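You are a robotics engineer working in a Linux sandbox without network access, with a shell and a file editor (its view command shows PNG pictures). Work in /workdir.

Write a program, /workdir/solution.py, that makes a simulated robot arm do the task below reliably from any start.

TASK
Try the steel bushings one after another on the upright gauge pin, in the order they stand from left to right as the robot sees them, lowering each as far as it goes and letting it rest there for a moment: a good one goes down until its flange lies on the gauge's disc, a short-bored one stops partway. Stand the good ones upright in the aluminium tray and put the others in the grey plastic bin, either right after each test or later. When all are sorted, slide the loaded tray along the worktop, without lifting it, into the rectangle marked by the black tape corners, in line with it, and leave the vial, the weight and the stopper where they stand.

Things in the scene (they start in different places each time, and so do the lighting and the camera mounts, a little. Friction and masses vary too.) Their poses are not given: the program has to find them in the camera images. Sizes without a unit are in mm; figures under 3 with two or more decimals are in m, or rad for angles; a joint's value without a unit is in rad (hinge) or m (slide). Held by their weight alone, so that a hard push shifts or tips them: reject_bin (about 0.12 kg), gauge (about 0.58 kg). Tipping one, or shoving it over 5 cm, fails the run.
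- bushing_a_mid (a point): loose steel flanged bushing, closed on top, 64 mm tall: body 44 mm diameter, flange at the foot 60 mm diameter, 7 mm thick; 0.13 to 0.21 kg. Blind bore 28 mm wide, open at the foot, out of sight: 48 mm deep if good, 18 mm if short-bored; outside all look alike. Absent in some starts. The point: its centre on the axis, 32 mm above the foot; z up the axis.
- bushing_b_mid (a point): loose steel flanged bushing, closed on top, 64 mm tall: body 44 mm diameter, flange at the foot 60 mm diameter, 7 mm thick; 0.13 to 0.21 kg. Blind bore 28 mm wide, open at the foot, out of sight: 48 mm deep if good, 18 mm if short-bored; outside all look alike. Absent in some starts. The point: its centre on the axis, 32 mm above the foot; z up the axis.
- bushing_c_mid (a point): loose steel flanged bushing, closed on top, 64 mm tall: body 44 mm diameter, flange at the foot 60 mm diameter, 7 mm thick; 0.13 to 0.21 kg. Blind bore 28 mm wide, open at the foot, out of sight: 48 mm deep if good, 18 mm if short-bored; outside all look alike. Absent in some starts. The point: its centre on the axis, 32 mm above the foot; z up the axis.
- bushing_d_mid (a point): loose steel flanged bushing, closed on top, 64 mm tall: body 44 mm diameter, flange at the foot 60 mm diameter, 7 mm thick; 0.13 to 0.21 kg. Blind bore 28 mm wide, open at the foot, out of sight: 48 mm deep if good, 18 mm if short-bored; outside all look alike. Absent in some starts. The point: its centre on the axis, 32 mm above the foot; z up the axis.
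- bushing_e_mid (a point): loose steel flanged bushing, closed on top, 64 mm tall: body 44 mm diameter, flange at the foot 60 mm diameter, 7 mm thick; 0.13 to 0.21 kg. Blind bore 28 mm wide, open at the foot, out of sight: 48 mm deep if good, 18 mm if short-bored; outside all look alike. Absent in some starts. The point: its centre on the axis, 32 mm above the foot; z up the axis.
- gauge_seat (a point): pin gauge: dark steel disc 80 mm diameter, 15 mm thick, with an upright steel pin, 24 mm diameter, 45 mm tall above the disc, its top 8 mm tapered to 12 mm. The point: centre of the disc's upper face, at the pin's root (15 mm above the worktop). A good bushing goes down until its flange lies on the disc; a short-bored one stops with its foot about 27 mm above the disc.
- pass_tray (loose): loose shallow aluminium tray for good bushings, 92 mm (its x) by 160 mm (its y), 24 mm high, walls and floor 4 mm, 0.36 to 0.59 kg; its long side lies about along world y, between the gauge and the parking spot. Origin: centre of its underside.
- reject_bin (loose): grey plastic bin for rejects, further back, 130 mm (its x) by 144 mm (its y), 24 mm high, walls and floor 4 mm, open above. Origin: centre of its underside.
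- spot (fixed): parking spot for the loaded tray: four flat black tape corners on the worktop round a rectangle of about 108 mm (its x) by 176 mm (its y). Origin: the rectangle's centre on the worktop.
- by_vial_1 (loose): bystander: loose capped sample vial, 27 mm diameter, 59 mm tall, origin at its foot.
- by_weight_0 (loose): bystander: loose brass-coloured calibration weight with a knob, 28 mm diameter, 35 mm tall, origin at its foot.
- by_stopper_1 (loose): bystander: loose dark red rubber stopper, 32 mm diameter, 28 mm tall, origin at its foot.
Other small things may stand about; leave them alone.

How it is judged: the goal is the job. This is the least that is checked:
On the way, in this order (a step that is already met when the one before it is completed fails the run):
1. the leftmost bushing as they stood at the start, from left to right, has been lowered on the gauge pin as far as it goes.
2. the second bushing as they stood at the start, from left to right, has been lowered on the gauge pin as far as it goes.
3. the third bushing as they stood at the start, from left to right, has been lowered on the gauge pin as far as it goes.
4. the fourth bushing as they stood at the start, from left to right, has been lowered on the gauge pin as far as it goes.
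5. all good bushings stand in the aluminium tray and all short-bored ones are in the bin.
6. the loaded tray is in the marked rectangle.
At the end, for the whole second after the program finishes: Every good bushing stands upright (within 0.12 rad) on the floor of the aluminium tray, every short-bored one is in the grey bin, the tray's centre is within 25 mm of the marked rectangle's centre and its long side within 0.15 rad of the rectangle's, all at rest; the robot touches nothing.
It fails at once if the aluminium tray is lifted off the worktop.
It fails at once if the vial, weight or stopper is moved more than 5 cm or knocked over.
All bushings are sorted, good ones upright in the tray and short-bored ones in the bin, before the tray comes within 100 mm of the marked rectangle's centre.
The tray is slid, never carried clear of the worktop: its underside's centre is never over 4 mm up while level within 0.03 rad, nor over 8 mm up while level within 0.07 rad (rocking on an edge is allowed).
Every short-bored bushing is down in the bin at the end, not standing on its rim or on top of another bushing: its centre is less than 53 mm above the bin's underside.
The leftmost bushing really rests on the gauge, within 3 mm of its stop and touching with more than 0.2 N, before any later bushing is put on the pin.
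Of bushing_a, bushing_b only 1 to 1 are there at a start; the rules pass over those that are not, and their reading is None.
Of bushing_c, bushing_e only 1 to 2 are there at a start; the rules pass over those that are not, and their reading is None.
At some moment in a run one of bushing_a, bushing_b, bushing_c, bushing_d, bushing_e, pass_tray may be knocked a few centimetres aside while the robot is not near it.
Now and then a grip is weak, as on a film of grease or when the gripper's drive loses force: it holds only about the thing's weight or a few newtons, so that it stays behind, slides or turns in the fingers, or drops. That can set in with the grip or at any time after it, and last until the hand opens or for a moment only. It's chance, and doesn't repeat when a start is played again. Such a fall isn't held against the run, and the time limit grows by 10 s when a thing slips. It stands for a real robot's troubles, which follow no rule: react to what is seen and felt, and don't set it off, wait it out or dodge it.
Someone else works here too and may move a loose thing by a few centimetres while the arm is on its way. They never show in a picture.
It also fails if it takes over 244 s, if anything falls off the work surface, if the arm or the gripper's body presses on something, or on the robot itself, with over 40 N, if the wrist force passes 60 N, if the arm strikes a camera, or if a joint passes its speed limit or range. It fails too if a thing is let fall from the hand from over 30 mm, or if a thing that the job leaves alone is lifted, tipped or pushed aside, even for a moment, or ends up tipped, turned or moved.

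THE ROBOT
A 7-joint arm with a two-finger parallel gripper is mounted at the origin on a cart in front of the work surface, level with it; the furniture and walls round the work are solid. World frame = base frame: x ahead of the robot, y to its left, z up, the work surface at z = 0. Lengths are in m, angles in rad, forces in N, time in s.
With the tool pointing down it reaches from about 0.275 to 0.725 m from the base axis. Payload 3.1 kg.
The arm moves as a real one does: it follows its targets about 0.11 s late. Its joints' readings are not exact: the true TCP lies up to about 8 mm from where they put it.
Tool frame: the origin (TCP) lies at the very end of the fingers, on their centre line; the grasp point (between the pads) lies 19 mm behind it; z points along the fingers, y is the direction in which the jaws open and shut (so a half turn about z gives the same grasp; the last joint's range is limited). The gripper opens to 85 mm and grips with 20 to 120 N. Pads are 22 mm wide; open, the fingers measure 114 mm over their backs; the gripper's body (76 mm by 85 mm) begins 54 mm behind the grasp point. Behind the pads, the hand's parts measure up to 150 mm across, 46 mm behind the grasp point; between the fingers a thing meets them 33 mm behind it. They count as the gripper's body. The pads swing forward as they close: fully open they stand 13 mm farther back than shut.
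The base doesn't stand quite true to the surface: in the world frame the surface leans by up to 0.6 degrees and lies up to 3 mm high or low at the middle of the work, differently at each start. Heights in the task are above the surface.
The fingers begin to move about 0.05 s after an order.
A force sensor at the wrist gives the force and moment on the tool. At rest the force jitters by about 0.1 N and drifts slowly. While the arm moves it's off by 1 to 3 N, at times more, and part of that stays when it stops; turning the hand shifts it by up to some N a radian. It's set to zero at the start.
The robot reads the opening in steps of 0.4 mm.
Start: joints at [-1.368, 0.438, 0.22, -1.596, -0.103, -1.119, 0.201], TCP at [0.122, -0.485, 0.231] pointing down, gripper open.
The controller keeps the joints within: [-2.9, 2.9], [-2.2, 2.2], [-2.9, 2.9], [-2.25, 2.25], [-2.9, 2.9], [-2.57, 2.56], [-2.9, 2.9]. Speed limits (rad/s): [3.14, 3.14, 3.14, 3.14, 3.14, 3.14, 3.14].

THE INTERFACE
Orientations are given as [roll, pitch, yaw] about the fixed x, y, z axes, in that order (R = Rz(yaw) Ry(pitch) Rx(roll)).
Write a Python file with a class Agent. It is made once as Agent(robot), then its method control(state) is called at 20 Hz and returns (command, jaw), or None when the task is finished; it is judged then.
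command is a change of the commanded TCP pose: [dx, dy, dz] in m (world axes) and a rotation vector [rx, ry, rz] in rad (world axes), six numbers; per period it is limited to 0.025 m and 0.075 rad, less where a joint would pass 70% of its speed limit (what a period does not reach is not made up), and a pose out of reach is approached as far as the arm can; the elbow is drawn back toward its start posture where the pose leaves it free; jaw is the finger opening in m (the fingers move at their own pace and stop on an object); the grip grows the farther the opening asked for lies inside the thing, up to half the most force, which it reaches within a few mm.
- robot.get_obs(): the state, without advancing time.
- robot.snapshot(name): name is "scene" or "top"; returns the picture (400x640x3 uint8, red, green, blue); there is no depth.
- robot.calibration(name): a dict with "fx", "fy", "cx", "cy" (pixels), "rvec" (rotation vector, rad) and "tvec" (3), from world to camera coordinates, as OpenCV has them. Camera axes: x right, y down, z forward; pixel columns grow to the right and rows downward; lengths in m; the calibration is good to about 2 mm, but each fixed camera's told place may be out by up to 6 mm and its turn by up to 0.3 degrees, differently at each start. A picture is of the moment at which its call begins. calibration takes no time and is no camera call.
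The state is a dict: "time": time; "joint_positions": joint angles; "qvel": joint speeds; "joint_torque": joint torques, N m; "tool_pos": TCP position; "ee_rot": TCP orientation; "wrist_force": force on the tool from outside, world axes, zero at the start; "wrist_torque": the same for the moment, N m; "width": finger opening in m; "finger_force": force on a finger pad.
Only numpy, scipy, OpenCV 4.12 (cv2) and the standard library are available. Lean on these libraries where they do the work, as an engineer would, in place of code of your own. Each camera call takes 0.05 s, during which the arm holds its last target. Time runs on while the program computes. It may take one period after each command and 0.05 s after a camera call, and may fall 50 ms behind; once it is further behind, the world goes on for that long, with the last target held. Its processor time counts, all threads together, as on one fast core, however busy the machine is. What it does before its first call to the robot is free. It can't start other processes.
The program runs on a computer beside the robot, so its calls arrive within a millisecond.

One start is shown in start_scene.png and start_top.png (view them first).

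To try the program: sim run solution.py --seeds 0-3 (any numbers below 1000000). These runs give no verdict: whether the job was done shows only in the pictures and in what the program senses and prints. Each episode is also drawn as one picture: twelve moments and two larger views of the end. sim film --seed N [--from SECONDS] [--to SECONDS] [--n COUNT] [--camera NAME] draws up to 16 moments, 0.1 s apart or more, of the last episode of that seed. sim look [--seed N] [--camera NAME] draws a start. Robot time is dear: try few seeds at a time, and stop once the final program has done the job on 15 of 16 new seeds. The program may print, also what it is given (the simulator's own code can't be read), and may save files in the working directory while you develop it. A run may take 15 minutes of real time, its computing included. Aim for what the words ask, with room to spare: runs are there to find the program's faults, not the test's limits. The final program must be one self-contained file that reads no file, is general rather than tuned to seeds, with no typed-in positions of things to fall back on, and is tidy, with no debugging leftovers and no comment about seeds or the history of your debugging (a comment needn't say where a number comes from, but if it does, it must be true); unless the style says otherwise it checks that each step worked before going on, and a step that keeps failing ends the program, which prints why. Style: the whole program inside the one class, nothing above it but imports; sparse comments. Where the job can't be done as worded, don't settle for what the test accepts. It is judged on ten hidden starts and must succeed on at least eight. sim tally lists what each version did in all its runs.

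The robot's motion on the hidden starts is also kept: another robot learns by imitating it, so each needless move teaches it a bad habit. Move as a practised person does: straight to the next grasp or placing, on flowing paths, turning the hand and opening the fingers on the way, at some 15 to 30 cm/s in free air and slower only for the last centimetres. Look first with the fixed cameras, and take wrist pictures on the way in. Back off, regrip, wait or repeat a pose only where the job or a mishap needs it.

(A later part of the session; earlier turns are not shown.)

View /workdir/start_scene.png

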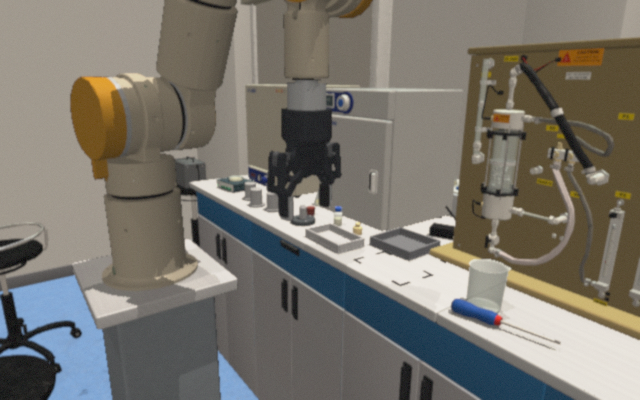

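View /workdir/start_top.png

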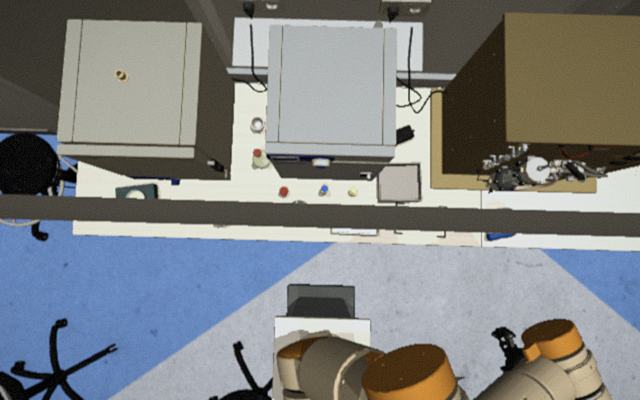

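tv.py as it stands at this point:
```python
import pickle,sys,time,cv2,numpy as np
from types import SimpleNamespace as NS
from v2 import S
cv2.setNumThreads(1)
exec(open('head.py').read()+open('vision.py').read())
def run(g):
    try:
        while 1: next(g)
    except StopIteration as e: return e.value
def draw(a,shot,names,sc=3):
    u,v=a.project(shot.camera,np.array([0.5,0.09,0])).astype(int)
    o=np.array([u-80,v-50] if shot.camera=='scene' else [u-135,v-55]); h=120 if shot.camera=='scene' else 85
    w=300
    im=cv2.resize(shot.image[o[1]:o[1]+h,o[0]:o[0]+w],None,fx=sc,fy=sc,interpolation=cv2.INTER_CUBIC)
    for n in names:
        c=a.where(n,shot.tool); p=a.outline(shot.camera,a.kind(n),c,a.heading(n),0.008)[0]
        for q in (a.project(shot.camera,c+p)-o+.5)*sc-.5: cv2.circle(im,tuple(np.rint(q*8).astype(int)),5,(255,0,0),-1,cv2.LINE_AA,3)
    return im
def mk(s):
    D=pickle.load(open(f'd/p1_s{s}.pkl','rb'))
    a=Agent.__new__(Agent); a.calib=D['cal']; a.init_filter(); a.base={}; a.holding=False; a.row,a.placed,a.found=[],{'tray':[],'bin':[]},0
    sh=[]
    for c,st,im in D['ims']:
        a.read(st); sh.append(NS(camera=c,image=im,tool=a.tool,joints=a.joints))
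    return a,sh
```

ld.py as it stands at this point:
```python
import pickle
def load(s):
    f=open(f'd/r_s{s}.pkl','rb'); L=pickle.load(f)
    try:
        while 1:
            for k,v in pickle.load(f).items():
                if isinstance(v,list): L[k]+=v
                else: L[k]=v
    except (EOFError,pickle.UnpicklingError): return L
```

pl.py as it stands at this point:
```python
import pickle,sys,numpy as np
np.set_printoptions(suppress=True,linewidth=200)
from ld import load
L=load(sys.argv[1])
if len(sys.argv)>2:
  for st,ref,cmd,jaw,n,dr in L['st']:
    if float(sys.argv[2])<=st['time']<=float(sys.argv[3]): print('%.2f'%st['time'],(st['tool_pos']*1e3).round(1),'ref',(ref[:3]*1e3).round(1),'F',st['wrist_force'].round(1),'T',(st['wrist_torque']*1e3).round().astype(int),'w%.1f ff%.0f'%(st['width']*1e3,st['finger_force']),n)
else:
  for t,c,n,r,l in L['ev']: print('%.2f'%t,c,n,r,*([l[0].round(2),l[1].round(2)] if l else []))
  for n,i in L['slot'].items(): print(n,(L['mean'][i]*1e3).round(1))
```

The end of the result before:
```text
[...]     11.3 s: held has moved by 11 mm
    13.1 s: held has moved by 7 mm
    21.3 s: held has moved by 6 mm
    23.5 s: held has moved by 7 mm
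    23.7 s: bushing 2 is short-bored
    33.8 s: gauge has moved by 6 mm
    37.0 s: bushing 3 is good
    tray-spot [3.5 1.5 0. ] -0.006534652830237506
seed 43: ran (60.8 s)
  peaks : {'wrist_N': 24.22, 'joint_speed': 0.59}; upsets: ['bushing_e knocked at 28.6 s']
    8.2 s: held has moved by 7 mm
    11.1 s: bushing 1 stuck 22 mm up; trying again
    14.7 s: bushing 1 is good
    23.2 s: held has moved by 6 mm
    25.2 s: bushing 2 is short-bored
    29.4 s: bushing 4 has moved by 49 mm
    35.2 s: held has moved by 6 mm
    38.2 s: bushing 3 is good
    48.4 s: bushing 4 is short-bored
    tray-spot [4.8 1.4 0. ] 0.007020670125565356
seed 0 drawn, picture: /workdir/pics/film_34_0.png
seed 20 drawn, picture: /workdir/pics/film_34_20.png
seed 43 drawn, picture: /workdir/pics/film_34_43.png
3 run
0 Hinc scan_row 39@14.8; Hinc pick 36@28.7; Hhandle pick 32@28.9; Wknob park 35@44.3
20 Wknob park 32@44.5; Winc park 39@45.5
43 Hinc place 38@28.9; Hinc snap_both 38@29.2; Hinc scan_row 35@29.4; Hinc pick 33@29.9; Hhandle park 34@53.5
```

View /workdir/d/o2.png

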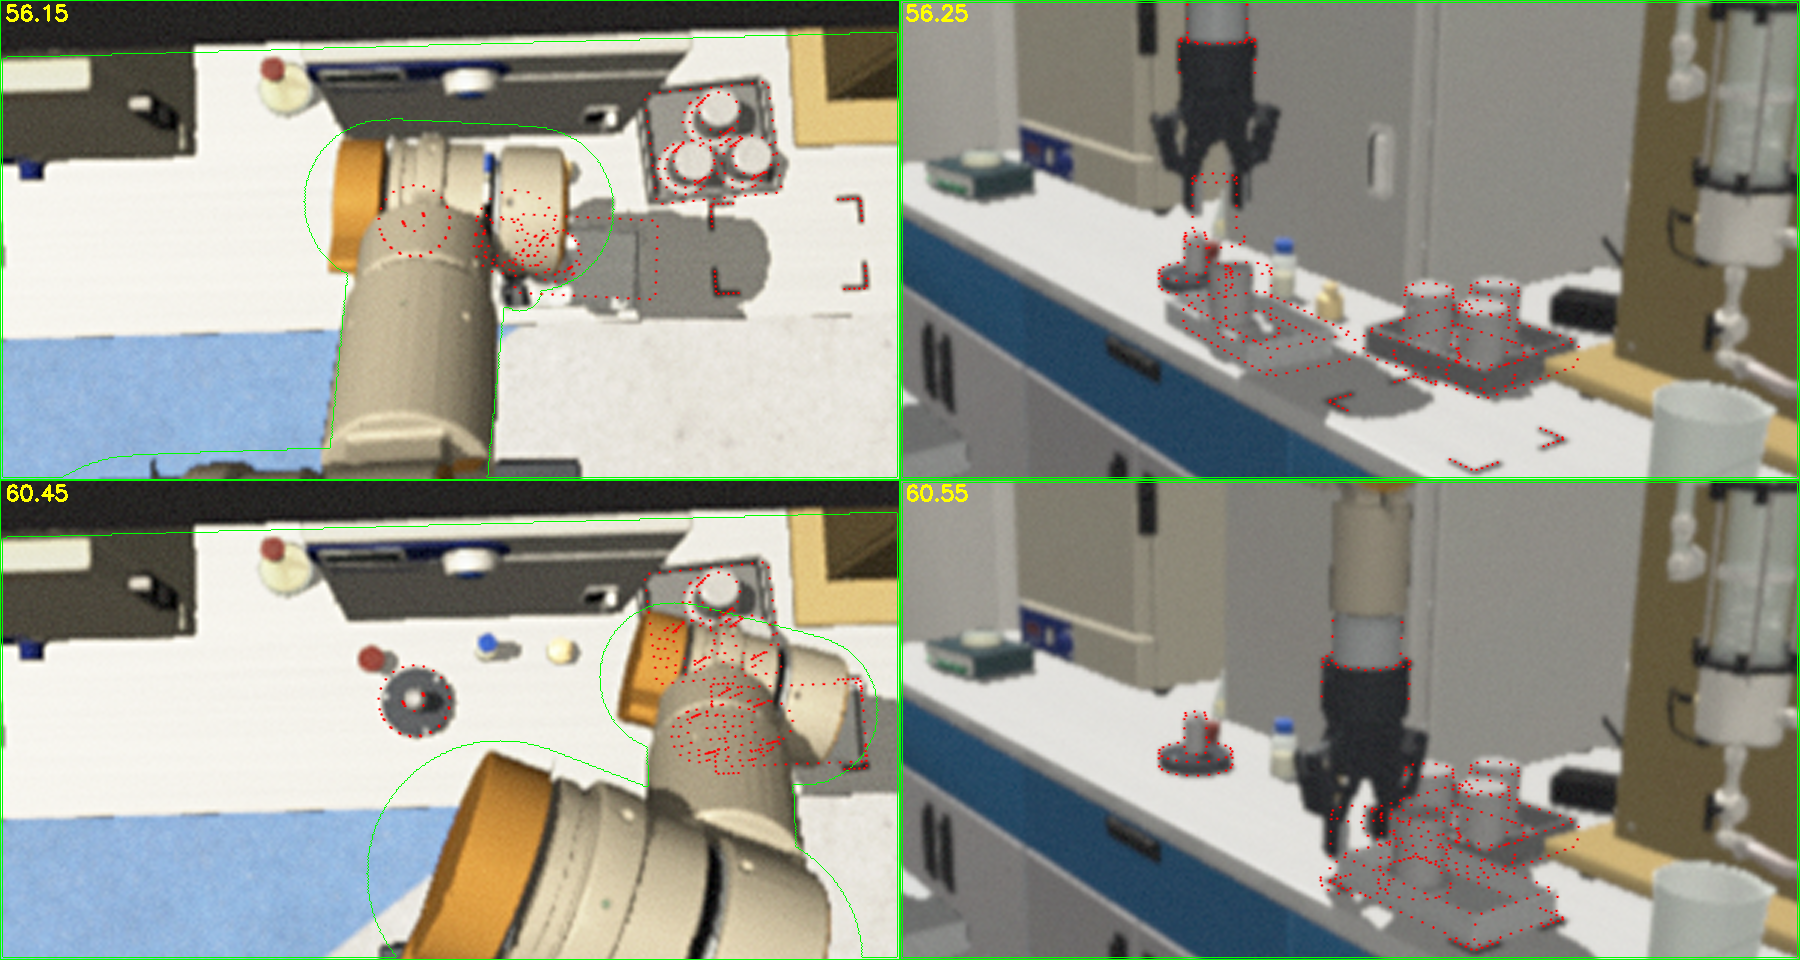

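```bash
cd /workdir; cat > oh.py <<'E'
import sys
from tv import *
from ld import load
rows=[]
for s in sys.argv[1:]:
  L=load(s); a=Agent.__new__(Agent); a.calib=L['cal']; a.base={}; T=[]
  ts=[e[0] for e in L['ev'] if e[2]=='held']
  for t,sh,mean,slot in L['shots']:
    if sh.camera=='scene' and any(0<=x-t+.01<0.12 for x in ts):
      a.mean,a.slot=mean,slot; c=a.where('held',sh.tool); o=a.project('scene',c).astype(int)-[18,30]; sc=5
      im=cv2.resize(sh.image[o[1]:o[1]+42,o[0]:o[0]+36],None,fx=sc,fy=sc,interpolation=cv2.INTER_CUBIC)
      p=a.outline('scene','bushing',c,np.eye(3),0.012)[0]
      for q in (a.project('scene',c+p)-o+.5)*sc-.5: cv2.circle(im,tuple(np.rint(q*8).astype(int)),6,(255,0,0),-1,cv2.LINE_AA,3)
      cv2.putText(im,'%.1f'%t,(2,15),0,.5,(255,255,0),1); T.append(im)
  rows.append(np.hstack((T+[T[0]*0]*10)[:10]))
cv2.imwrite('d/o1.png',np.vstack(rows)[...,::-1])
E
python3 oh.py 0 20 43 2; python3 pl.py 0 | grep held;  python3 pl.py 0 0 50 | awk -F'F \\[' '{split($2,a,"]"); n=split(a[1],b," "); if (b[3]>18) print}'
```

View /workdir/d/o1.png

```text
6.65 scene held True [ 0.41 -1.24  0.  ] [1.35 2.6  0.89]
8.25 scene held True [-0.43  2.24  0.  ] [1.66 3.08 0.89]
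10.45 scene held True [ 0.38 -2.73  0.  ] [1.6  3.06 0.89]
11.15 scene held True [-0.07 -0.47  0.  ] [1.63 3.1  0.89]
12.90 scene held True [ 0.45 -0.97  0.  ] [1.18 3.65 0.89]
20.00 scene held True [-0.42 -0.8   0.  ] [1.4  2.69 0.89]
21.30 scene held True [0.1  1.41 0.  ] [1.62 3.1  0.89]
23.45 scene held True [ 0.12 -1.    0.  ] [1.6  3.07 0.89]
24.20 scene held True [-0.42 -0.59  0.  ] [1.63 3.11 0.89]
25.80 scene held True [-1.07 -0.38  0.  ] [2.   3.73 0.89]
32.75 scene held True [-0.26 -0.68  0.  ] [1.46 2.8  0.89]
33.65 scene held True [-0.68  0.96  0.  ] [1.62 3.1  0.89]
36.65 scene held True [ 0.29 -0.39  0.  ] [1.59 3.03 0.89]
37.50 scene held True [-0.02 -0.67  0.  ] [1.62 3.1  0.89]
38.10 scene held True [0.21 0.16 0.  ] [1.76 3.39 0.89]
held [ -0.1   7.4 -27.8]
9.85 [505.9  78.1  74.3] ref [504.7  78.5  74.3] F [-6.5  1.3 27.8] T [-781  224 -249] w42.2 ff63 sort/test/lower/wait
9.90 [507.4  77.1  74. ] ref [504.7  78.5  74.3] F [-9.5  4.1 50.6] T [-1425  -582  -222] w42.2 ff65 sort/test/lower/wait
9.95 [508.   76.7  73.9] ref [504.7  78.5  74.6] F [-6.5  1.4 41.7] T [-1536  -588  -234] w42.2 ff64 sort/test/rest
10.00 [507.8  76.7  74.1] ref [504.7  78.5  74.8] F [-2.1 -0.6 28.3] T [-1262  -839  -122] w42.2 ff63 sort/test/rest
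10.05 [507.5  76.9  74.2] ref [504.7  78.5  74.9] F [ 1.5 -0.6 18.9] T [ -812 -1154    75] w42.2 ff62 sort/test/rest
10.10 [507.3  77.1  74.3] ref [504.7  78.5  75. ] F [ 2.2 -1.5 18.5] T [ -947 -1273    58] w42.2 ff62 sort/test/rest
10.15 [507.2  77.3  74.3] ref [504.7  78.5  75.1] F [ 2.3 -1.9 18.1] T [-1130 -1284    19] w42.2 ff62 sort/test/rest
22.90 [506.6  76.4  75. ] ref [504.8  76.9  75.2] F [-6.7  4.2 31.3] T [-463  110 -125] w42.6 ff65 sort/test/lower/wait
22.95 [506.8  76.2  75. ] ref [504.8  76.9  75.4] F [-5.4  3.7 29.2] T [-488 -121  -74] w42.6 ff64 sort/test/rest
23.00 [506.8  76.2  75. ] ref [504.8  76.9  75.6] F [-5.3  3.6 28.5] T [-433 -105  -63] w42.6 ff64 sort/test/rest
23.05 [506.8  76.3  75. ] ref [504.8  76.9  75.8] F [-4.9  3.4 28. ] T [-402 -181  -44] w42.6 ff64 sort/test/rest
23.10 [506.7  76.3  75. ] ref [504.8  76.9  75.9] F [-3.6  3.1 26. ] T [-444 -327  -24] w42.6 ff64 sort/test/rest
23.15 [506.6  76.3  75.1] ref [504.8  76.9  76. ] F [-1.4  2.6 21.6] T [-310 -568   73] w42.6 ff64 sort/test/rest
23.20 [506.6  76.3  75.1] ref [504.8  76.9  76.2] F [-0.6  2.2 19.9] T [-285 -668   97] w42.6 ff63 sort/test/rest
23.25 [506.6  76.3  75.1] ref [504.8  76.9  76.2] F [ 0.2  2.  18.4] T [-240 -747  119] w42.6 ff63 sort/test/snap_both/snap/snap
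36.10 [506.3  76.   46.3] ref [505.   76.3  46.4] F [-5.   1.9 22.3] T [-747  350 -150] w42.9 ff63 sort/test/lower/wait
```

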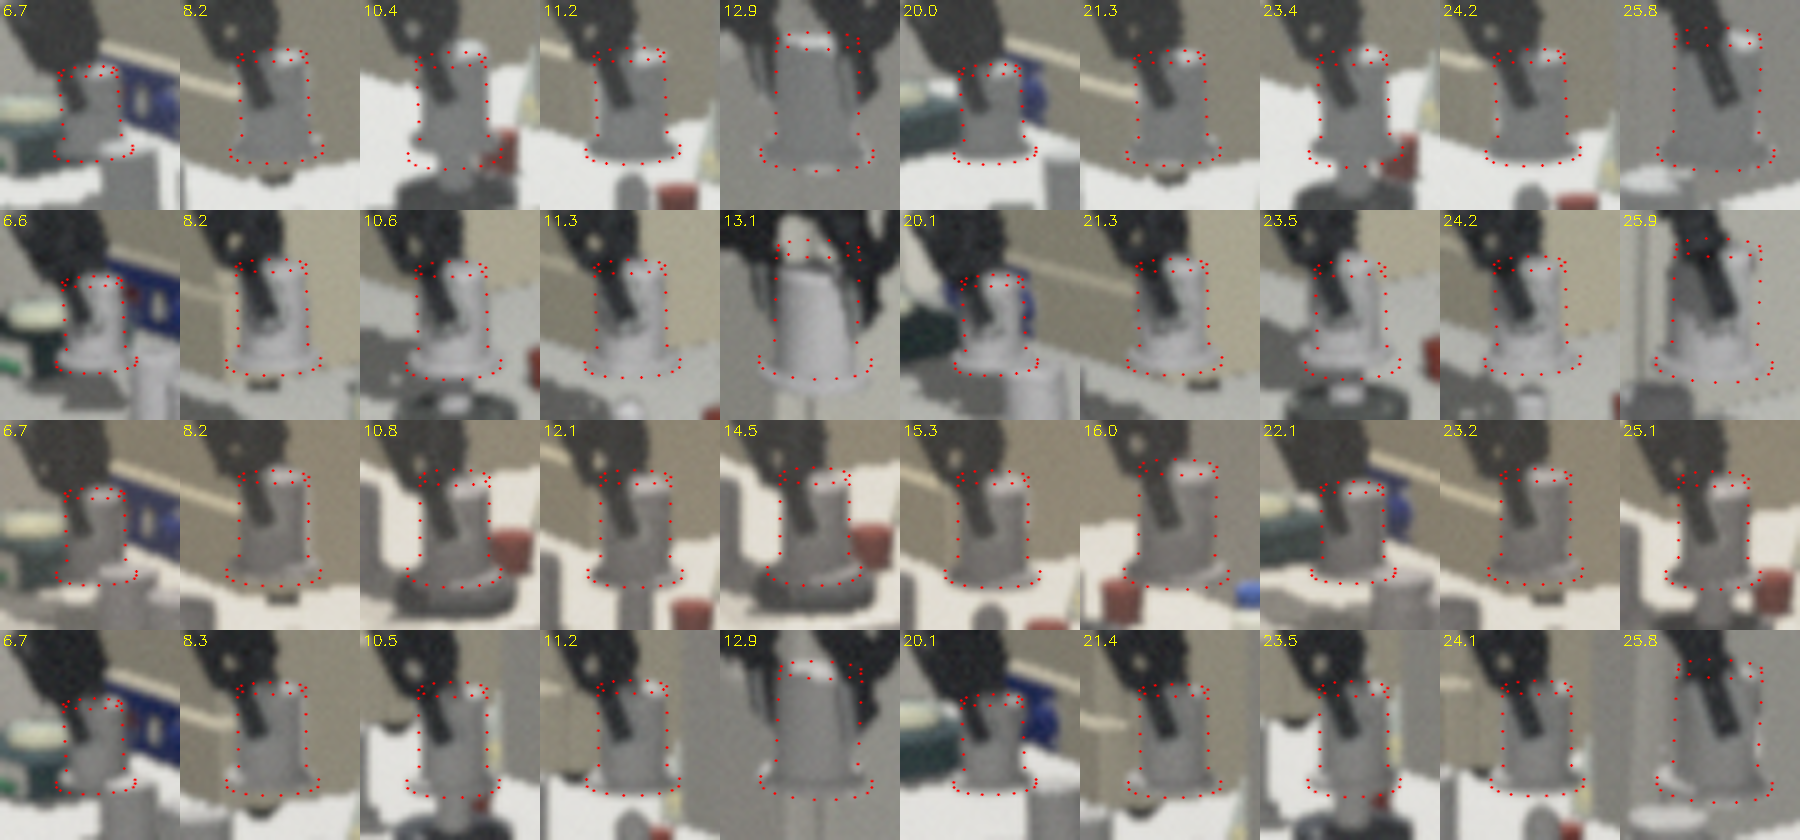

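```bash
cd /workdir; cat > th.py <<'E'
import sys
from tv import *
from ld import load
np.set_printoptions(suppress=True,linewidth=250,precision=0)
sh_=np.arange(-.036,.037,.002); P=[]
for s in sys.argv[1:]:
  L=load(s); a=Agent.__new__(Agent); a.calib=L['cal']; a.base={}
  ts=[e[0] for e in L['ev'] if e[2]=='held']
  for t,sh,mean,slot in L['shots']:
    if sh.camera=='scene' and any(0<=x-t+.01<0.12 for x in ts):
      a.mean,a.slot=mean.copy(),slot; a.mean[slot['held'][2]]=-.029; c=a.where('held',sh.tool)
      v=run(a.edges(sh,c-[.05,.05,.05],c+[.05,.05,.11]))
      y=a.turn(sh.tool[3])[:,1]
      sc=np.max([a.support(v,'bushing',c+y*k+np.outer(sh_,[0,0,1]),0,.004) for k in (-.002,0,.002)],0)
      stay=sc[abs(sh_)<.0041].max(); far=abs(sh_)>.009
      P.append((stay,sc[far].max()))
P=np.array(P); print(np.sort(P[:,0])); print(np.sort(P[:,1])); print(np.sort(P[:,0]-P[:,1]))
E
python3 th.py 0 20 43 2
```

```text
[-2. -1. -0.  1.  2.  2.  2.  3.  3.  3.  3.  4.  4.  4.  5.  5.  5.  6.  6.  6.  6.  7.  7.  8.  8.  8.  8.  8.  9.  9.  9.  9.  9.  9.  9.  9.  9.  9.  9. 10. 10. 10. 10. 10. 10. 10. 10. 11. 11. 11. 11. 11. 11. 11. 11. 12. 12. 12. 12. 13. 13. 13.
 13. 13. 13. 14. 14. 15. 15. 15. 16. 18. 18. 19. 21.]
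[-7. -7. -6. -6. -5. -5. -5. -5. -5. -4. -3. -3. -3. -3. -2. -2. -2. -2. -2. -2. -2. -2. -2. -2. -2. -2. -1. -1. -1. -1. -1. -0. -0. -0. -0. -0.  0.  0.  0.  0.  0.  0.  1.  1.  1.  1.  1.  1.  1.  1.  1.  1.  2.  2.  2.  2.  3.  3.  4.  4.  4.  4.
  4.  4.  4.  5.  5.  5.  6.  7.  7.  7.  8.  9. 11.]
[-3. -2. -1. -1. -1.  1.  2.  2.  3.  3.  3.  4.  4.  4.  4.  4.  4.  5.  5.  6.  6.  6.  6.  6.  6.  6.  6.  7.  7.  7.  7.  7.  7.  8.  8.  8.  8.  8.  9.  9.  9.  9.  9.  9. 10. 10. 10. 10. 10. 10. 11. 11. 11. 11. 12. 12. 12. 13. 13. 13. 14. 15.
 15. 15. 15. 15. 16. 16. 17. 17. 17. 18. 18. 18. 19.]
```

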